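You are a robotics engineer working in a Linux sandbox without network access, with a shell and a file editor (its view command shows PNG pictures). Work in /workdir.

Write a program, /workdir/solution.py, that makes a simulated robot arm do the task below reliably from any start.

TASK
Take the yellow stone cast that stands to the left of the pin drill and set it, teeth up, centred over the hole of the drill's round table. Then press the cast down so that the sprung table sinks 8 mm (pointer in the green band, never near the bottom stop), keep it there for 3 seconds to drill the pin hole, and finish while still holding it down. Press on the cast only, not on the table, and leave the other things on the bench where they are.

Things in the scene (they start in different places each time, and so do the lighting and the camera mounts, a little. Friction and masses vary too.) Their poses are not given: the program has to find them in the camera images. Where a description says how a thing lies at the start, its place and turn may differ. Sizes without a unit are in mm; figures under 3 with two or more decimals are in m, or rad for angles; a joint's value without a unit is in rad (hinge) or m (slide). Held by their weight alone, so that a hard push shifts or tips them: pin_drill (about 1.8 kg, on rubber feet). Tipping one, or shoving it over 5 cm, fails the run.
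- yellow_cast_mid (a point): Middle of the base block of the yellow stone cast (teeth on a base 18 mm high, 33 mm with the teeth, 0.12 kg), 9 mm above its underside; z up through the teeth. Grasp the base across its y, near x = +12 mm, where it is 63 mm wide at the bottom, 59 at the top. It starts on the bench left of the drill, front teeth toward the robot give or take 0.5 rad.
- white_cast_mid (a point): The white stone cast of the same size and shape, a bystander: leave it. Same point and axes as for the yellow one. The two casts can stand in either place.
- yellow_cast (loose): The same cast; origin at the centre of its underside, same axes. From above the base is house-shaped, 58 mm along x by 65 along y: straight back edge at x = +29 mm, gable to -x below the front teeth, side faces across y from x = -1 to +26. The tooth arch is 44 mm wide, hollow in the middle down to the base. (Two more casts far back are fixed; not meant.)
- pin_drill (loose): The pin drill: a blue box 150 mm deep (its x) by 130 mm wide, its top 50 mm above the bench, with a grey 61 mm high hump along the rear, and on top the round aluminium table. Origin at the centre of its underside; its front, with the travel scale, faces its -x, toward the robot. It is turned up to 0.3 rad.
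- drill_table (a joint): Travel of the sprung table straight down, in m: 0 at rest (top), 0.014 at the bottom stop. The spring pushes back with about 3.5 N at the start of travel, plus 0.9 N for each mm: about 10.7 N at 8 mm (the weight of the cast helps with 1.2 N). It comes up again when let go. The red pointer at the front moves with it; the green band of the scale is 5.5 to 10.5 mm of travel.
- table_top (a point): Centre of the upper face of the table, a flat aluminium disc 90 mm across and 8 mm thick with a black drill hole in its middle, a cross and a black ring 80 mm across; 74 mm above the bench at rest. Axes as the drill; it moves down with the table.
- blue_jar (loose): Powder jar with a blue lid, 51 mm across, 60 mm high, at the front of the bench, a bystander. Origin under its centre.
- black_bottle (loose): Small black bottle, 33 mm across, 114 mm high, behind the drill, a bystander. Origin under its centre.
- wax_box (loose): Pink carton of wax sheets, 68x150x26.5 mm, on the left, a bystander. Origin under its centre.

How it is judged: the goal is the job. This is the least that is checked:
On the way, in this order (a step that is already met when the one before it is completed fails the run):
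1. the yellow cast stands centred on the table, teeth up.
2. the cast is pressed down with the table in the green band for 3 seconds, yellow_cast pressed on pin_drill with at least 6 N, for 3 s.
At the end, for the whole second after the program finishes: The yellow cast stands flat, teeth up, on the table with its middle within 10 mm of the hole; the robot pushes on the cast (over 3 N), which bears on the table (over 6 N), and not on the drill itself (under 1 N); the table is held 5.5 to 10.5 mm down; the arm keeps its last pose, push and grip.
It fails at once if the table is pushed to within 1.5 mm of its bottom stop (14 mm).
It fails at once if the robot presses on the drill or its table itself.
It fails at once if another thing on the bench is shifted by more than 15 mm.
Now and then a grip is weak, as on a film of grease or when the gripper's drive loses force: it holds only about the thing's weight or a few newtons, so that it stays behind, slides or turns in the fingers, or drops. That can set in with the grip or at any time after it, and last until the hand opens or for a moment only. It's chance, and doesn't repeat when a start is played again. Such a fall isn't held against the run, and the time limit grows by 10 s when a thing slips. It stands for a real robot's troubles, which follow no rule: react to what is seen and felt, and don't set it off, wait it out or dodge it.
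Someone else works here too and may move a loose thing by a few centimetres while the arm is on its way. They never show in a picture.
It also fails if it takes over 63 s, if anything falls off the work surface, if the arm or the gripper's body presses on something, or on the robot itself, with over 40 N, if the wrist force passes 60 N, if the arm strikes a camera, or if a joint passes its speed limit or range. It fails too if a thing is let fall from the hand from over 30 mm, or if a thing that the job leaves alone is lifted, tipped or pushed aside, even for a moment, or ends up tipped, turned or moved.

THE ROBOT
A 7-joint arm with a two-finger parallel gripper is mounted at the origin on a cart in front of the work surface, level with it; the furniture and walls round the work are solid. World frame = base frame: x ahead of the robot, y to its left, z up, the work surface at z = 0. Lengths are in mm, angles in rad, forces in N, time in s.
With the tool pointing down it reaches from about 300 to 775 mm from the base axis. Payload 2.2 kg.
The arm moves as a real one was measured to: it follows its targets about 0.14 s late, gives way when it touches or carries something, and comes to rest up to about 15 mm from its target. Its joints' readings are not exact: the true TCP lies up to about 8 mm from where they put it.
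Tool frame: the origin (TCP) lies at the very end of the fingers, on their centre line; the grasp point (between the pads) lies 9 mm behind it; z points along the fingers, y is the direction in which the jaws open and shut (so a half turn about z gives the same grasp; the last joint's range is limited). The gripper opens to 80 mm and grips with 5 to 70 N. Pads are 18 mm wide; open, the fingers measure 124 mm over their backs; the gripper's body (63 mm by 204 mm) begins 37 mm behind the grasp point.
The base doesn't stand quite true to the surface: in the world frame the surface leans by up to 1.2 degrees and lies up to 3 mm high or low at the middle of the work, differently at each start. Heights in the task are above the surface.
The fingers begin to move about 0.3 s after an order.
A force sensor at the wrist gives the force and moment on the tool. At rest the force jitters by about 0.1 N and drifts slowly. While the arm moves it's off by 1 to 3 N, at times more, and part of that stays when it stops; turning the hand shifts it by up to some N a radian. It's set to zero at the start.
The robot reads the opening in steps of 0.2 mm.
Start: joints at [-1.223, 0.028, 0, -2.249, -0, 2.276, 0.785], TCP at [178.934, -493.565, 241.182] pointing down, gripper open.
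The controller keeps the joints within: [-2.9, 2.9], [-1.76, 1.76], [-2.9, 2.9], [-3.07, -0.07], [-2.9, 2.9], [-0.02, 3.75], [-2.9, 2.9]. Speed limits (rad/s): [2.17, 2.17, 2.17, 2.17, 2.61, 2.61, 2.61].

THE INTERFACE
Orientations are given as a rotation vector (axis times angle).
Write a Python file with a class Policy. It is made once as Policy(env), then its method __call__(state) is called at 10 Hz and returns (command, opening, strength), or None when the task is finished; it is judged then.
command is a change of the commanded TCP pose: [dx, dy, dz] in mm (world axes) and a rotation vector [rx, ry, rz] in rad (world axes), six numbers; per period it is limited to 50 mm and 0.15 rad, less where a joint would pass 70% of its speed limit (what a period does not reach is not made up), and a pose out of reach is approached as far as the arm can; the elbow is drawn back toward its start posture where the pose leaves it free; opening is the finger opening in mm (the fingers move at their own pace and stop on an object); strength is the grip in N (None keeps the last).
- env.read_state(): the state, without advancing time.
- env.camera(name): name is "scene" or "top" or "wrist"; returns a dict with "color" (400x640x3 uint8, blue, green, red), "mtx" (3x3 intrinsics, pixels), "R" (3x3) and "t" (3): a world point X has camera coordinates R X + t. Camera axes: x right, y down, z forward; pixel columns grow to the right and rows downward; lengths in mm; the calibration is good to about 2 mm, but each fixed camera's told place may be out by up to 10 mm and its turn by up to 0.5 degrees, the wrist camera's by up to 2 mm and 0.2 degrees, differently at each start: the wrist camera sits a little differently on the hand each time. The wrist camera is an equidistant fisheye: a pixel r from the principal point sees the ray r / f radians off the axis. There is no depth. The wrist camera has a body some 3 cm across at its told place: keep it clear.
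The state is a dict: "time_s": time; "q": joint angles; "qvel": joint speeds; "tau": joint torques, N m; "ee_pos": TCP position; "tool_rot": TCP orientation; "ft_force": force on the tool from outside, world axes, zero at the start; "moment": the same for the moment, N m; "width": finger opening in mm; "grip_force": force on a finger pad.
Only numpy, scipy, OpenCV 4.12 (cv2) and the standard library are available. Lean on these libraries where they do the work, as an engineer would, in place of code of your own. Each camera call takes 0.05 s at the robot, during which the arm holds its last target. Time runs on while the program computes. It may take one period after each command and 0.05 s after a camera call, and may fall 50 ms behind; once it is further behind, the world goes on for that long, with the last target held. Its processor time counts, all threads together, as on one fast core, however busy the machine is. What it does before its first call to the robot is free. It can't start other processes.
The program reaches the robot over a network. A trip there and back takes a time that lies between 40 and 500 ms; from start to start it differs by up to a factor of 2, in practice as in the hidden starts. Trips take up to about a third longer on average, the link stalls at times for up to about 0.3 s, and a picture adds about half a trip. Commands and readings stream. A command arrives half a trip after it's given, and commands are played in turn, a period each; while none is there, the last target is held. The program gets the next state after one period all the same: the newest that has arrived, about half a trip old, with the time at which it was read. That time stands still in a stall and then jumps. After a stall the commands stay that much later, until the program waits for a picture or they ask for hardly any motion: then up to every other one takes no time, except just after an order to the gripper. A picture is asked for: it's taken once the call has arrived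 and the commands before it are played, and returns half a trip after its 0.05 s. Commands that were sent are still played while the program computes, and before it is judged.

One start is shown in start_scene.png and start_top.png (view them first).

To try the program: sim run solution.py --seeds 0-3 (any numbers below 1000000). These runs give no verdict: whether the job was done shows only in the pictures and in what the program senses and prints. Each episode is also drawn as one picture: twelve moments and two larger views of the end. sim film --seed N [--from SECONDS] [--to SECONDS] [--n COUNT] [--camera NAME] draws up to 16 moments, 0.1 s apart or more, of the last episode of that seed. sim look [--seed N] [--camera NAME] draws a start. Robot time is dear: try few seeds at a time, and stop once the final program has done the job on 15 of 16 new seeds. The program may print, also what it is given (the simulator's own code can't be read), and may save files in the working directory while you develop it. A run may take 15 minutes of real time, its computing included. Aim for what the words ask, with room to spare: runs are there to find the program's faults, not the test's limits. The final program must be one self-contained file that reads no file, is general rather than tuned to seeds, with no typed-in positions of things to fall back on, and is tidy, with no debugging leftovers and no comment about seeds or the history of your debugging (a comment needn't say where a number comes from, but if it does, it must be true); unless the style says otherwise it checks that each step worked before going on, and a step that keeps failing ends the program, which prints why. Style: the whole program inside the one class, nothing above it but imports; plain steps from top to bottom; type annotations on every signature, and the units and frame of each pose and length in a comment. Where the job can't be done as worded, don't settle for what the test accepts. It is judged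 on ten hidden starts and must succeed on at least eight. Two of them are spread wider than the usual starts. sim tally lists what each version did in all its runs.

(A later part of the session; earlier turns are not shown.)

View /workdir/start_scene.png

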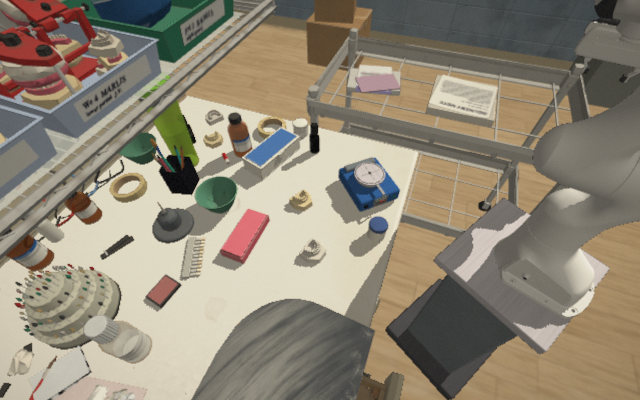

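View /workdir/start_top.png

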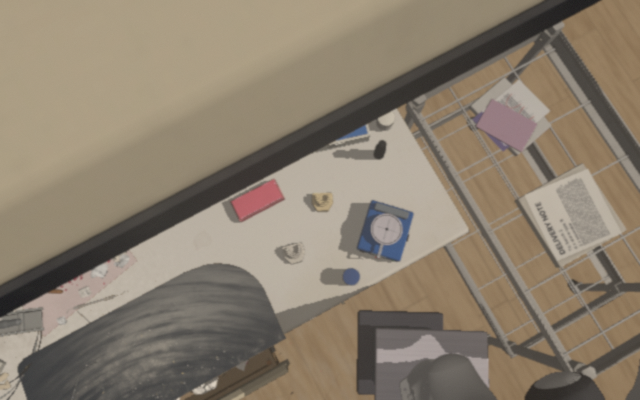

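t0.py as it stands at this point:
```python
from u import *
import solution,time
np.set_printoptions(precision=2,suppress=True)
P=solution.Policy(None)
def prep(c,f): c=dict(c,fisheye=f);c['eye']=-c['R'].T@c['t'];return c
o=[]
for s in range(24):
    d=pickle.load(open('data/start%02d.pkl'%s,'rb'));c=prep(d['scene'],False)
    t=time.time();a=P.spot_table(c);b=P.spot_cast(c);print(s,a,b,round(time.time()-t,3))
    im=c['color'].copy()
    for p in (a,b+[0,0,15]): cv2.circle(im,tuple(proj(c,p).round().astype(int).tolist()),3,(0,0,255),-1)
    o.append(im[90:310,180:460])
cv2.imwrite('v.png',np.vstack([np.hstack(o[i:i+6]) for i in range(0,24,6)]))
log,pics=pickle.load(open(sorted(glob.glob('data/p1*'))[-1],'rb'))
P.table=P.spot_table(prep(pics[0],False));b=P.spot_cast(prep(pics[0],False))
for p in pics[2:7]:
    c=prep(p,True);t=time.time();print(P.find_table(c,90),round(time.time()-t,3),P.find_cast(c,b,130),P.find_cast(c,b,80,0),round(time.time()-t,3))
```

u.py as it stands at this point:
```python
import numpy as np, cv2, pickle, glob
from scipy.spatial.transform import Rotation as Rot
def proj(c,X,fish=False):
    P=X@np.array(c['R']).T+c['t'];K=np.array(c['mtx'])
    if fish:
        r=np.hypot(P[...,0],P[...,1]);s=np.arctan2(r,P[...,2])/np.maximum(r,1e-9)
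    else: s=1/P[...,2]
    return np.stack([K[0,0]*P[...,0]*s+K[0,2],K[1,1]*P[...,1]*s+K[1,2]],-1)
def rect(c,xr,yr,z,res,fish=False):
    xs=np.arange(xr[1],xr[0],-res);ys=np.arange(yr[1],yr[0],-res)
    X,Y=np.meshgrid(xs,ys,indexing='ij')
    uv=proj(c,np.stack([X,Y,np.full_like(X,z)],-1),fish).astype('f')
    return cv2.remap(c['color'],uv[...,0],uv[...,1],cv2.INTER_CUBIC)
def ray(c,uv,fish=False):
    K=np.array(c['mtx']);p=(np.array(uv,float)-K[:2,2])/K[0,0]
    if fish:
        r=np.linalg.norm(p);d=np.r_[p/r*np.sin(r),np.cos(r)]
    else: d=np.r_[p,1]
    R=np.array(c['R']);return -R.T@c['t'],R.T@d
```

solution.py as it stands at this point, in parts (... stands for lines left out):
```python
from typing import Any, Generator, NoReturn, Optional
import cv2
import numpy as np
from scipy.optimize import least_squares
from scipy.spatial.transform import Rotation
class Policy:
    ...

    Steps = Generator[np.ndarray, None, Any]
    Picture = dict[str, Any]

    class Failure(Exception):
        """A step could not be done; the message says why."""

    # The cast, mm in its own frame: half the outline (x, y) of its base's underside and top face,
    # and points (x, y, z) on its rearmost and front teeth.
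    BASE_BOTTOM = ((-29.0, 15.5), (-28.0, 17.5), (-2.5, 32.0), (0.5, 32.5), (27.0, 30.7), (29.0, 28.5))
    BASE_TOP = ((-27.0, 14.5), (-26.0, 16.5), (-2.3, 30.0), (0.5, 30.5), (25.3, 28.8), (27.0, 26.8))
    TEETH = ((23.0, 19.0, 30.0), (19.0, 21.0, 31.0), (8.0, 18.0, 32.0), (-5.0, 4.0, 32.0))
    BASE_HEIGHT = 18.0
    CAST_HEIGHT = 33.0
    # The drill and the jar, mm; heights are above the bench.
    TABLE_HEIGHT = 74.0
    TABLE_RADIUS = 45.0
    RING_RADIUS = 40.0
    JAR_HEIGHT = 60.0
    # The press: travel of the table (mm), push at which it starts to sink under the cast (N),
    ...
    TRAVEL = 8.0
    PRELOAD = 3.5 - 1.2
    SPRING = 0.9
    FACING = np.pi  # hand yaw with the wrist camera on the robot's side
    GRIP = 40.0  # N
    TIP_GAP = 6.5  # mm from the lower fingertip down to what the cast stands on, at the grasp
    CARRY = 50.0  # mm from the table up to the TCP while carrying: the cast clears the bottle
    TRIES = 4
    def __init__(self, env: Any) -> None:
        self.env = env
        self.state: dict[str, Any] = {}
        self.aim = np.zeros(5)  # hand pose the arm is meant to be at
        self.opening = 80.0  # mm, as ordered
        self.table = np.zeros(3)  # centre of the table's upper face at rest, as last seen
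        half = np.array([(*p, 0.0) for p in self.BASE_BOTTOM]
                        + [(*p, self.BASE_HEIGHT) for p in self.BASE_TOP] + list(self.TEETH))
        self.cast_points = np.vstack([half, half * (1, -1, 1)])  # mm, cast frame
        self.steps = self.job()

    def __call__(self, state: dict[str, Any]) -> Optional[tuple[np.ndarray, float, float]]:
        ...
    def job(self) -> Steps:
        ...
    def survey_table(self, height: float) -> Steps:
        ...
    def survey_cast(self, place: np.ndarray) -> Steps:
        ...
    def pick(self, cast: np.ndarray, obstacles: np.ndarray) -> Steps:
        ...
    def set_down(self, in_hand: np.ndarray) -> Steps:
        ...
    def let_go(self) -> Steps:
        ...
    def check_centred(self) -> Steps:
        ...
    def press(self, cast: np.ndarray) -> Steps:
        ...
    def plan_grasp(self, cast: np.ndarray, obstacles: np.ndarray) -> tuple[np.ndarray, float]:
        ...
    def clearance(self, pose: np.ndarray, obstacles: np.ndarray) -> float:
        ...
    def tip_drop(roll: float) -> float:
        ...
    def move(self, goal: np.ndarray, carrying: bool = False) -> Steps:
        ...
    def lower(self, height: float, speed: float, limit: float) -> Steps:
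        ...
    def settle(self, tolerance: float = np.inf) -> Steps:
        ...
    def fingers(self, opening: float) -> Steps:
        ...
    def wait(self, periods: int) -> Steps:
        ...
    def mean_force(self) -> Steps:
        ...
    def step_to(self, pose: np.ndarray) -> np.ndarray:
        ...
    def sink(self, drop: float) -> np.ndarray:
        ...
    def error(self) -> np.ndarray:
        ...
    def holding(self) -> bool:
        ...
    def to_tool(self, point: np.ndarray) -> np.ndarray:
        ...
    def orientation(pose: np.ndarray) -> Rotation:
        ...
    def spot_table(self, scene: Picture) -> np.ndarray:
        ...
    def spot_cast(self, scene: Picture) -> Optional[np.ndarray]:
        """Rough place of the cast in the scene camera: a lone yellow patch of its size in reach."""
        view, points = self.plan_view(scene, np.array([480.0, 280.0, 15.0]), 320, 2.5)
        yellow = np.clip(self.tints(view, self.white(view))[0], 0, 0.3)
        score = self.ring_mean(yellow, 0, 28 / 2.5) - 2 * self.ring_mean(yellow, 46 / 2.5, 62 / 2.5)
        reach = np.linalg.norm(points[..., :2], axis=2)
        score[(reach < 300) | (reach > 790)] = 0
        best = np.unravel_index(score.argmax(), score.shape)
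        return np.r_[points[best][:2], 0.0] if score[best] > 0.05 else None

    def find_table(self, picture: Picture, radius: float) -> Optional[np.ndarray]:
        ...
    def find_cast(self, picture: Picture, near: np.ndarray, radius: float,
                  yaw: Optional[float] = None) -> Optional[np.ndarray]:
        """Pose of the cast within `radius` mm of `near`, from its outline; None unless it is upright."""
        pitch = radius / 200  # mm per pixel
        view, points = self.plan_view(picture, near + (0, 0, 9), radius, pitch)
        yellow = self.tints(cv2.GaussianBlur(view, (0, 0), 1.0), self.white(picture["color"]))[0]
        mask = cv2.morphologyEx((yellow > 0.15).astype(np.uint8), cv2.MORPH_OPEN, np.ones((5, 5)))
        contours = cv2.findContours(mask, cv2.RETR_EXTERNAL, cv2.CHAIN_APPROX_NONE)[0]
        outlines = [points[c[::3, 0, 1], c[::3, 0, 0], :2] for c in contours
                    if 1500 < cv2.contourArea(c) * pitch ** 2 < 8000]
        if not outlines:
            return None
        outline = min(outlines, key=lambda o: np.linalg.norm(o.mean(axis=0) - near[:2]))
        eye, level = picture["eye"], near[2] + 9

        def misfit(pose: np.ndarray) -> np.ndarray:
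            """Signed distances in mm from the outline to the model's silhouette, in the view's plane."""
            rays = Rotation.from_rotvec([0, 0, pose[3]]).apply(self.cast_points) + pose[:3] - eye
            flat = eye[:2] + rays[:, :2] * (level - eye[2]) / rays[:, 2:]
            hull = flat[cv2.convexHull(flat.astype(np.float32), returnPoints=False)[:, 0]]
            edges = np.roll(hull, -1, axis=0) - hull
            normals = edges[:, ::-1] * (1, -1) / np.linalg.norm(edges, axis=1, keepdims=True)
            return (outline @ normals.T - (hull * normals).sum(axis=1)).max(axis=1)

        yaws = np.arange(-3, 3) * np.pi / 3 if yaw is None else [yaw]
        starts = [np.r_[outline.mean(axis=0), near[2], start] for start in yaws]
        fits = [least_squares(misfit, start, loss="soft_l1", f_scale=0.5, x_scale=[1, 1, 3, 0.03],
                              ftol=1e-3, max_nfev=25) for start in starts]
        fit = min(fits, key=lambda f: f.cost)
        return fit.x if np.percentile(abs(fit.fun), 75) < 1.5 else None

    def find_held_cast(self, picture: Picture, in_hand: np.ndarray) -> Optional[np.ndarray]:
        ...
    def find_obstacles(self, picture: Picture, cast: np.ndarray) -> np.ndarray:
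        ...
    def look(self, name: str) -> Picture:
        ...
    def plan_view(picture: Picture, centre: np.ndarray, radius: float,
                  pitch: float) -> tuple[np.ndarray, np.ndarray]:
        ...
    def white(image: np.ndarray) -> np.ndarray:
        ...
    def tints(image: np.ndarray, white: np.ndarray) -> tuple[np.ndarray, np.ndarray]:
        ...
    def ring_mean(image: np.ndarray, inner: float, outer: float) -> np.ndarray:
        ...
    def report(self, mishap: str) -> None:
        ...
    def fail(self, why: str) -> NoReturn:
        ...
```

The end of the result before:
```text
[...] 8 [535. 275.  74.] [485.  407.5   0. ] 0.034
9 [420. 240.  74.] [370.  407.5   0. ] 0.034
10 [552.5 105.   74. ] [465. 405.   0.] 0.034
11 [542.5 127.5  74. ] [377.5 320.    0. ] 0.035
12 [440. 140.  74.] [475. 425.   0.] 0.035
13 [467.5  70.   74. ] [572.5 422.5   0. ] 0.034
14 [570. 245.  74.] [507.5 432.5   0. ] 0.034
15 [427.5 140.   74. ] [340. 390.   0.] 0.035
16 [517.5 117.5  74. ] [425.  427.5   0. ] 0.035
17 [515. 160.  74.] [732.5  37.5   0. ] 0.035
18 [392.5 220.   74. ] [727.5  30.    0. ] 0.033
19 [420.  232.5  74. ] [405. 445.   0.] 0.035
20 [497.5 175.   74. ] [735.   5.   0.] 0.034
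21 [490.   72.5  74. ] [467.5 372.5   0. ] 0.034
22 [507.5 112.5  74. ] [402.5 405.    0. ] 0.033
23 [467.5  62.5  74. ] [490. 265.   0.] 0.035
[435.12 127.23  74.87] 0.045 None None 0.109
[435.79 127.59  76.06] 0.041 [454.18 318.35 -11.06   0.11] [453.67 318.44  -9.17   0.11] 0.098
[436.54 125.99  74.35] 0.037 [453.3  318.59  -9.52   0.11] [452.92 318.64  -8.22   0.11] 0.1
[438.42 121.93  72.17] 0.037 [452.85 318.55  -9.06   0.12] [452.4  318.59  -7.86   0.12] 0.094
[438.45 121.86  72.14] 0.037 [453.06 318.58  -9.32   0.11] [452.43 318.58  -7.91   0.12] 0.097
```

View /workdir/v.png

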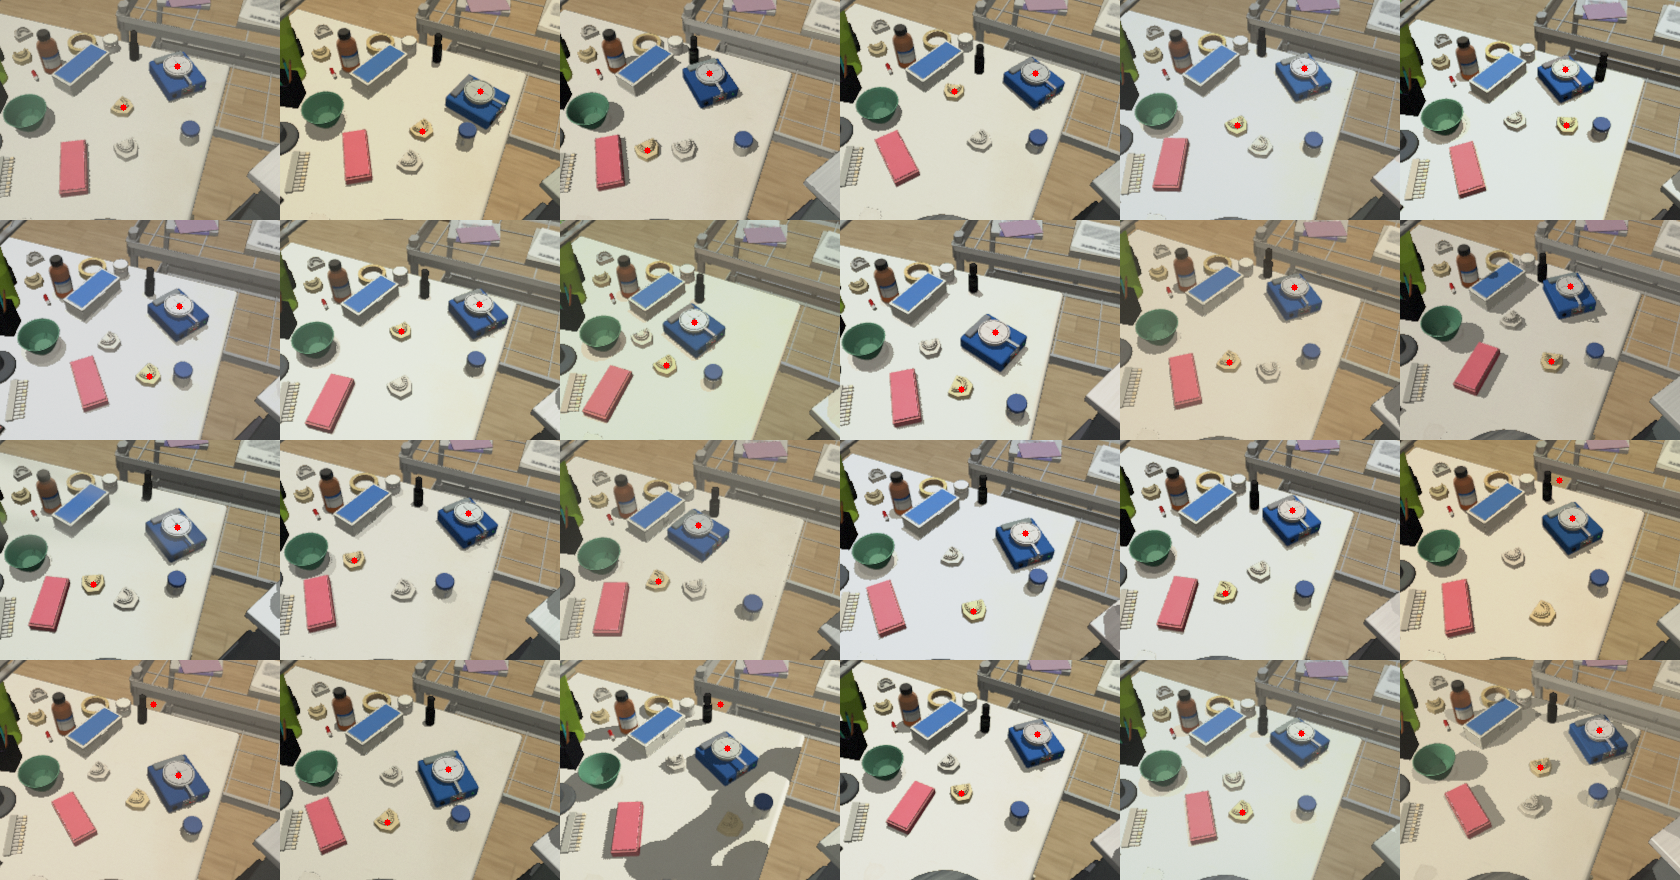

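```bash
cd /workdir; python3 - <<'E'
s=open('solution.py').read()
s=s.replace("score[(reach < 300) | (reach > 790)] = 0","score[(reach < 300) | (reach > 790) | (points[..., 1] < self.table[1] + 50)] = 0")
s=s.replace("a lone yellow patch of its size in reach.","a lone yellow patch left of the drill.")
open('solution.py','w').write(s)
E
cat >> t0.py <<'E'
o=[]
for p in pics[2:6]:
    c=prep(p,True);q=P.find_cast(c,b,80,0)
    q=np.r_[b,0] if q is None else q
    X=Rot.from_rotvec([0,0,q[3]]).apply(P.cast_points)+q[:3];uv=proj(c,X,True);m=uv.mean(0).astype(int)
    w=75;sl=np.s_[m[1]-w:m[1]+w,m[0]-w:m[0]+w]
    y=P.tints(c['color'],P.white(c['color']))[0]
    ims=[cv2.resize(i,None,fx=3,fy=3,interpolation=cv2.INTER_CUBIC) for i in (c['color'][sl],cv2.cvtColor(np.clip(y[sl]*500+50,0,255).astype('u1'),8))]
    for i in ims:
      for u in uv: cv2.circle(i,tuple(((u-m+w+.5)*3-.5).round().astype(int).tolist()),1,(0,0,255),-1)
    o.append(np.vstack(ims))
cv2.imwrite('v.png',np.hstack(o))
E
OMP_NUM_THREADS=1 python3 t0.py | sed -n 18,21p
```

View /workdir/v.png

```text
17 [515. 160.  74.] [337.5 400.    0. ] 0.039
18 [392.5 220.   74. ] [427.5 335.    0. ] 0.038
19 [420.  232.5  74. ] [405. 445.   0.] 0.036
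20 [497.5 175.   74. ] [315.  307.5   0. ] 0.036
```

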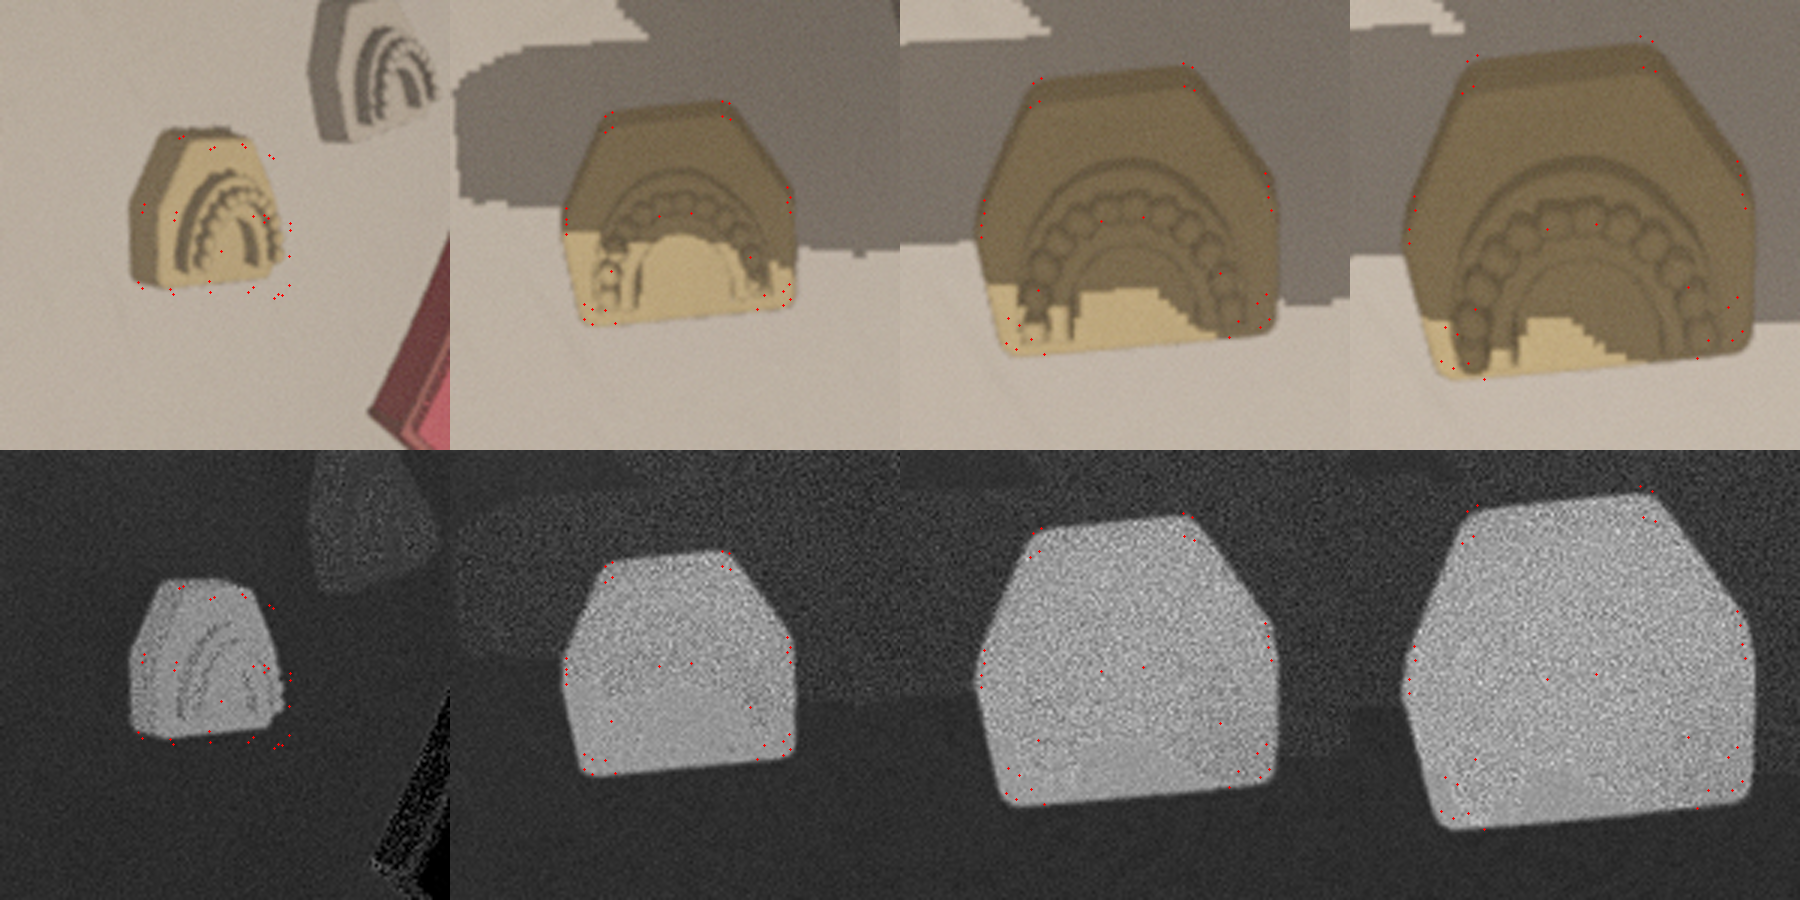

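```bash
cd /workdir; cat > fitshape.py <<'E'
from u import *
import solution
from scipy.optimize import least_squares
np.set_printoptions(precision=2,suppress=True,linewidth=150)
P=solution.Policy(None)
def prep(c,f): c=dict(c,fisheye=f);c['eye']=-c['R'].T@c['t'];return c
log,pics=pickle.load(open(sorted(glob.glob('data/p1*'))[-1],'rb'))
V=[]
for p in pics[2:6]:
    c=prep(p,True);view,pts=P.plan_view(c,np.array([453,318,9.]),60,.25)
    y=P.tints(cv2.GaussianBlur(view,(0,0),1.5),P.white(c['color']))[0]
    cs=cv2.findContours((y>.11).astype('u1'),0,1)[0];k=max(cs,key=cv2.contourArea)
    V.append((c['eye'],pts[k[::3,0,1],k[::3,0,0],:2]))
def model(s):
    xf,wf,xm,wm,xb,wb,k,tx,ty=s
    b=np.array([(xf,wf),(xm,wm),(xb,wb)])
    h=np.vstack([np.c_[b,[0]*3],np.c_[b*k,[18]*3],[[tx,ty,31],[5,14,31]]])
    return np.vstack([h,h*(1,-1,1)])
def mis(pts,pose,eye,outline):
    rays=Rot.from_rotvec([0,0,pose[3]]).apply(pts)+pose[:3]-eye
    flat=eye[:2]+rays[:,:2]*(9-eye[2])/rays[:,2:]
    hull=flat[cv2.convexHull(flat.astype('f'),returnPoints=False)[:,0]]
    e=np.roll(hull,-1,0)-hull;n=e[:,::-1]*(1,-1)/np.linalg.norm(e,axis=1,keepdims=True)
    return (outline@n.T-(hull*n).sum(1)).max(1)
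def f(x):
    s=x[:9];pose=x[9:13];r=[]
    for i,(e,o) in enumerate(V):
        d=np.r_[x[13:16],0] if i==0 else 0
        r.append(mis(model(s),pose+d,e,o))
    return np.r_[np.concatenate(r),10*(s[0]+s[4]),x[13:16]*.5]
r=least_squares(f,[-29,17,-1,32.5,29,30.5,.94,19,19,453,318,-3,.11,0,0,0],loss='soft_l1',f_scale=.3,x_scale='jac')
print(r.x,np.percentile(abs(r.fun),[50,75,95]))
for e,o in V: print(least_squares(lambda p:mis(model(r.x[:9]),p,e,o),r.x[9:13],loss='soft_l1',f_scale=.3).x)
E
python3 fitshape.py
```

```text
[-28.37  16.83  -1.84  32.58  28.37  30.45   0.95  15.18  23.13 452.01 318.68  -2.7    0.11   0.56   9.64 -10.46] [0.17 0.33 0.74]
[452.58 328.5  -13.35   0.11]
[452.34 318.42  -3.49   0.11]
[451.91 318.73  -2.6    0.12]
[451.79 318.86  -2.26   0.12]
```

```bash
cd /workdir; python3 - <<'E'
s=open('solution.py').read()
a=s.index("    # The cast, mm in its own");b=s.index("    BASE_HEIGHT")
s=s[:a]+'''    # The cast, mm in its own frame: the corners (x, y, z) of one half of its base, and points on
    # the teeth of that half.
    HALF_CAST = ((-28.5, 16.8, 0.0), (-1.8, 32.6, 0.0), (28.5, 30.4, 0.0),
                 (-27.0, 15.9, 18.0), (-1.7, 30.8, 18.0), (27.0, 28.8, 18.0),
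                 (19.0, 20.5, 31.0), (8.0, 17.0, 31.0), (-4.0, 4.0, 31.0))
'''+s[b:].replace("    BASE_HEIGHT = 18.0\n","")
a=s.index("        half = np.array(");b=s.index("        self.cast_points")
s=s[:a]+"        half = np.array(self.HALF_CAST)\n"+s[b:]
s=s.replace("yellow > 0.15","yellow > 0.11")
open('solution.py','w').write(s)
E
cat > wrap.py <<'E'

import pickle as _pk, time as _tm
_Base = Policy
class Policy(_Base):
    def __init__(s, env):
        super().__init__(env); s._log=[]; s._pics=[]; s._tag=_tm.time_ns()//1000
        np.set_printoptions(precision=2,suppress=True,linewidth=150)
    def __call__(s, st):
        r=super().__call__(st)
        s._log.append((st,s.aim.copy(),s.opening,None if r is None else r[0]))
        if r is None or st['time_s']>61:
            _pk.dump((s._log,s._pics),open('data/r_%d.pkl'%s._tag,'wb'))
        if len(s._log)==1: print('TAG',s._tag)
        return r
    def look(s,n):
        p=super().look(n); p['st']=s.state; p['table']=s.table.copy(); s._pics.append(p); return p
    def find_cast(s,p,*a):
        r=super().find_cast(p,*a); p['cast']=r; p['cast_args']=a; print(' %.1f cast'%s.state['time_s'],r,'ee',s.state['ee_pos'],'w %.1f g %.1f'%(s.state['width'],s.state['grip_force'])); return r
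    def find_table(s,p,*a):
        r=super().find_table(p,*a); p['tab']=r; print(' %.1f table'%s.state['time_s'],r); return r
    def plan_grasp(s,c,o):
        r=super().plan_grasp(c,o); print('  grasp',r[0],r[1],'room %.1f'%s.clearance(r[0],o)); return r
E
cat > go.sh <<'E'
#!/bin/bash
# usage: go.sh seeds [extra.py]
cat solution.py wrap.py $2 > dev.py
sim run dev.py --seeds $1 > out.txt
python3 - <<'P'
import re,os
t=open('out.txt').read();print(t)
for blk in re.split(r'(?m)^(?=seed \d+: )',t):
    m=re.match(r'seed (\d+): .*?TAG (\d+)',blk,re.S)
    if m and os.path.exists('data/r_%s.pkl'%m[2]): os.rename('data/r_%s.pkl'%m[2],'data/run%s.pkl'%m[1])
P
E
chmod +x go.sh
cat > show.py <<'E'
from u import *
import sys,solution
P=solution.Policy(None)
log,pics=pickle.load(open('data/run%s.pkl'%sys.argv[1],'rb'))
o=[]
for p in pics:
    im=p['color'].copy();q=p.get('cast');t=p.get('tab')
    if q is not None:
        for u in proj(p,Rot.from_rotvec([0,0,q[3]]).apply(P.cast_points)+q[:3],True): cv2.circle(im,tuple(u.round().astype(int).tolist()),1,(0,0,255),-1)
    if t is not None:
        a=np.linspace(0,6.28,30)
        for u in proj(p,t+40*np.c_[np.cos(a),np.sin(a),0*a],True): cv2.circle(im,tuple(u.round().astype(int).tolist()),1,(0,255,0),-1)
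    cv2.putText(im,'%.1f'%p['st']['time_s'],(5,20),0,.7,(0,0,255),2);o.append(im)
while len(o)%3:o.append(o[0]*0)
cv2.imwrite('v.png',np.vstack([np.hstack(o[i:i+3]) for i in range(0,len(o),3)]))
E
cat > tr.py <<'E'
from u import *
import sys
np.set_printoptions(precision=2,suppress=True,linewidth=170)
log,pics=pickle.load(open('data/run%s.pkl'%sys.argv[1],'rb'))
for st,aim,op,c in log:
    if float(sys.argv[2])<=st['time_s']<=float(sys.argv[3]): print('%.2f'%st['time_s'],aim[:3],st['ee_pos'],st['ft_force'],'%.0f w%.1f g%.1f v%.3f'%(op,st['width'],st['grip_force'],abs(st['qvel']).max()))
E
./go.sh 1; python3 show.py 1
```

View /workdir/v.png

```text
seed 1: stopped at 63.00 s: out of time (63.0 s, 0.27 s of it while the program computed)
  peaks (forces smoothed over 0.04 s; joint_speed as a share of its limit): {'wrist_N': 2.03, 'joint_speed': 0.63}
  printed:
    TAG 1799221557227577
     7.3 table [435.3  127.    74.93]
     9.3 cast [454.87 318.05  -9.02   0.11] ee [430.19 321.01 184.61] w 80.0 g 0.0
      grasp [454.87 318.05  -2.52   1.68   0.  ] 57.0 room 12.9
     12.4 cast [449.47 318.97  -2.59   0.11] ee [454.51 319.02  42.72] w 71.0 g 0.0
     15.1 cast [449.48 318.77  -2.51   0.12] ee [449.36 319.02   3.86] w 71.0 g 0.0
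     16.9 cast [451.24 321.52   1.14   0.11] ee [453.16 321.52   7.  ] w 55.4 g 39.5
     21.6 cast None ee [427.88 137.95 124.63] w 55.4 g 39.5
    21.6 s: the cast slipped on the way
     32.5 cast [428.61 135.94  68.83   1.57] ee [420.16 141.19 179.97] w 80.0 g 0.0
      grasp [428.58 145.94  75.33   1.57   0.  ] 63.0 room 0.4
     34.9 cast [424.14 136.51  71.91   1.58] ee [429.29 146.55 121.31] w 77.0 g 0.0
     38.3 cast [424.16 136.63  72.05   1.58] ee [424.1  146.52  78.57] w 77.0 g 0.0
     40.1 cast [423.97 137.53  75.52   1.57] ee [425.81 147.15  81.66] w 62.3 g 39.4
     43.9 cast [435.98 127.39 118.54  -3.14] ee [426.25 129.32 124.39] w 62.3 g 39.4
    43.9 s: the cast slipped on the way
     55.0 cast [436.43 126.74  69.48  -3.14] ee [418.57 131.69 180.02] w 80.0 g 0.0
      grasp [426.43 126.72  75.98   3.14   0.  ] 63.0 room 1.1
     58.6 cast [435.36 127.41  71.62  -3.13] ee [427.97 126.65 120.32] w 77.0 g 0.0
seed 1 drawn, picture: /workdir/pics/film_28_1.png
1 run
```

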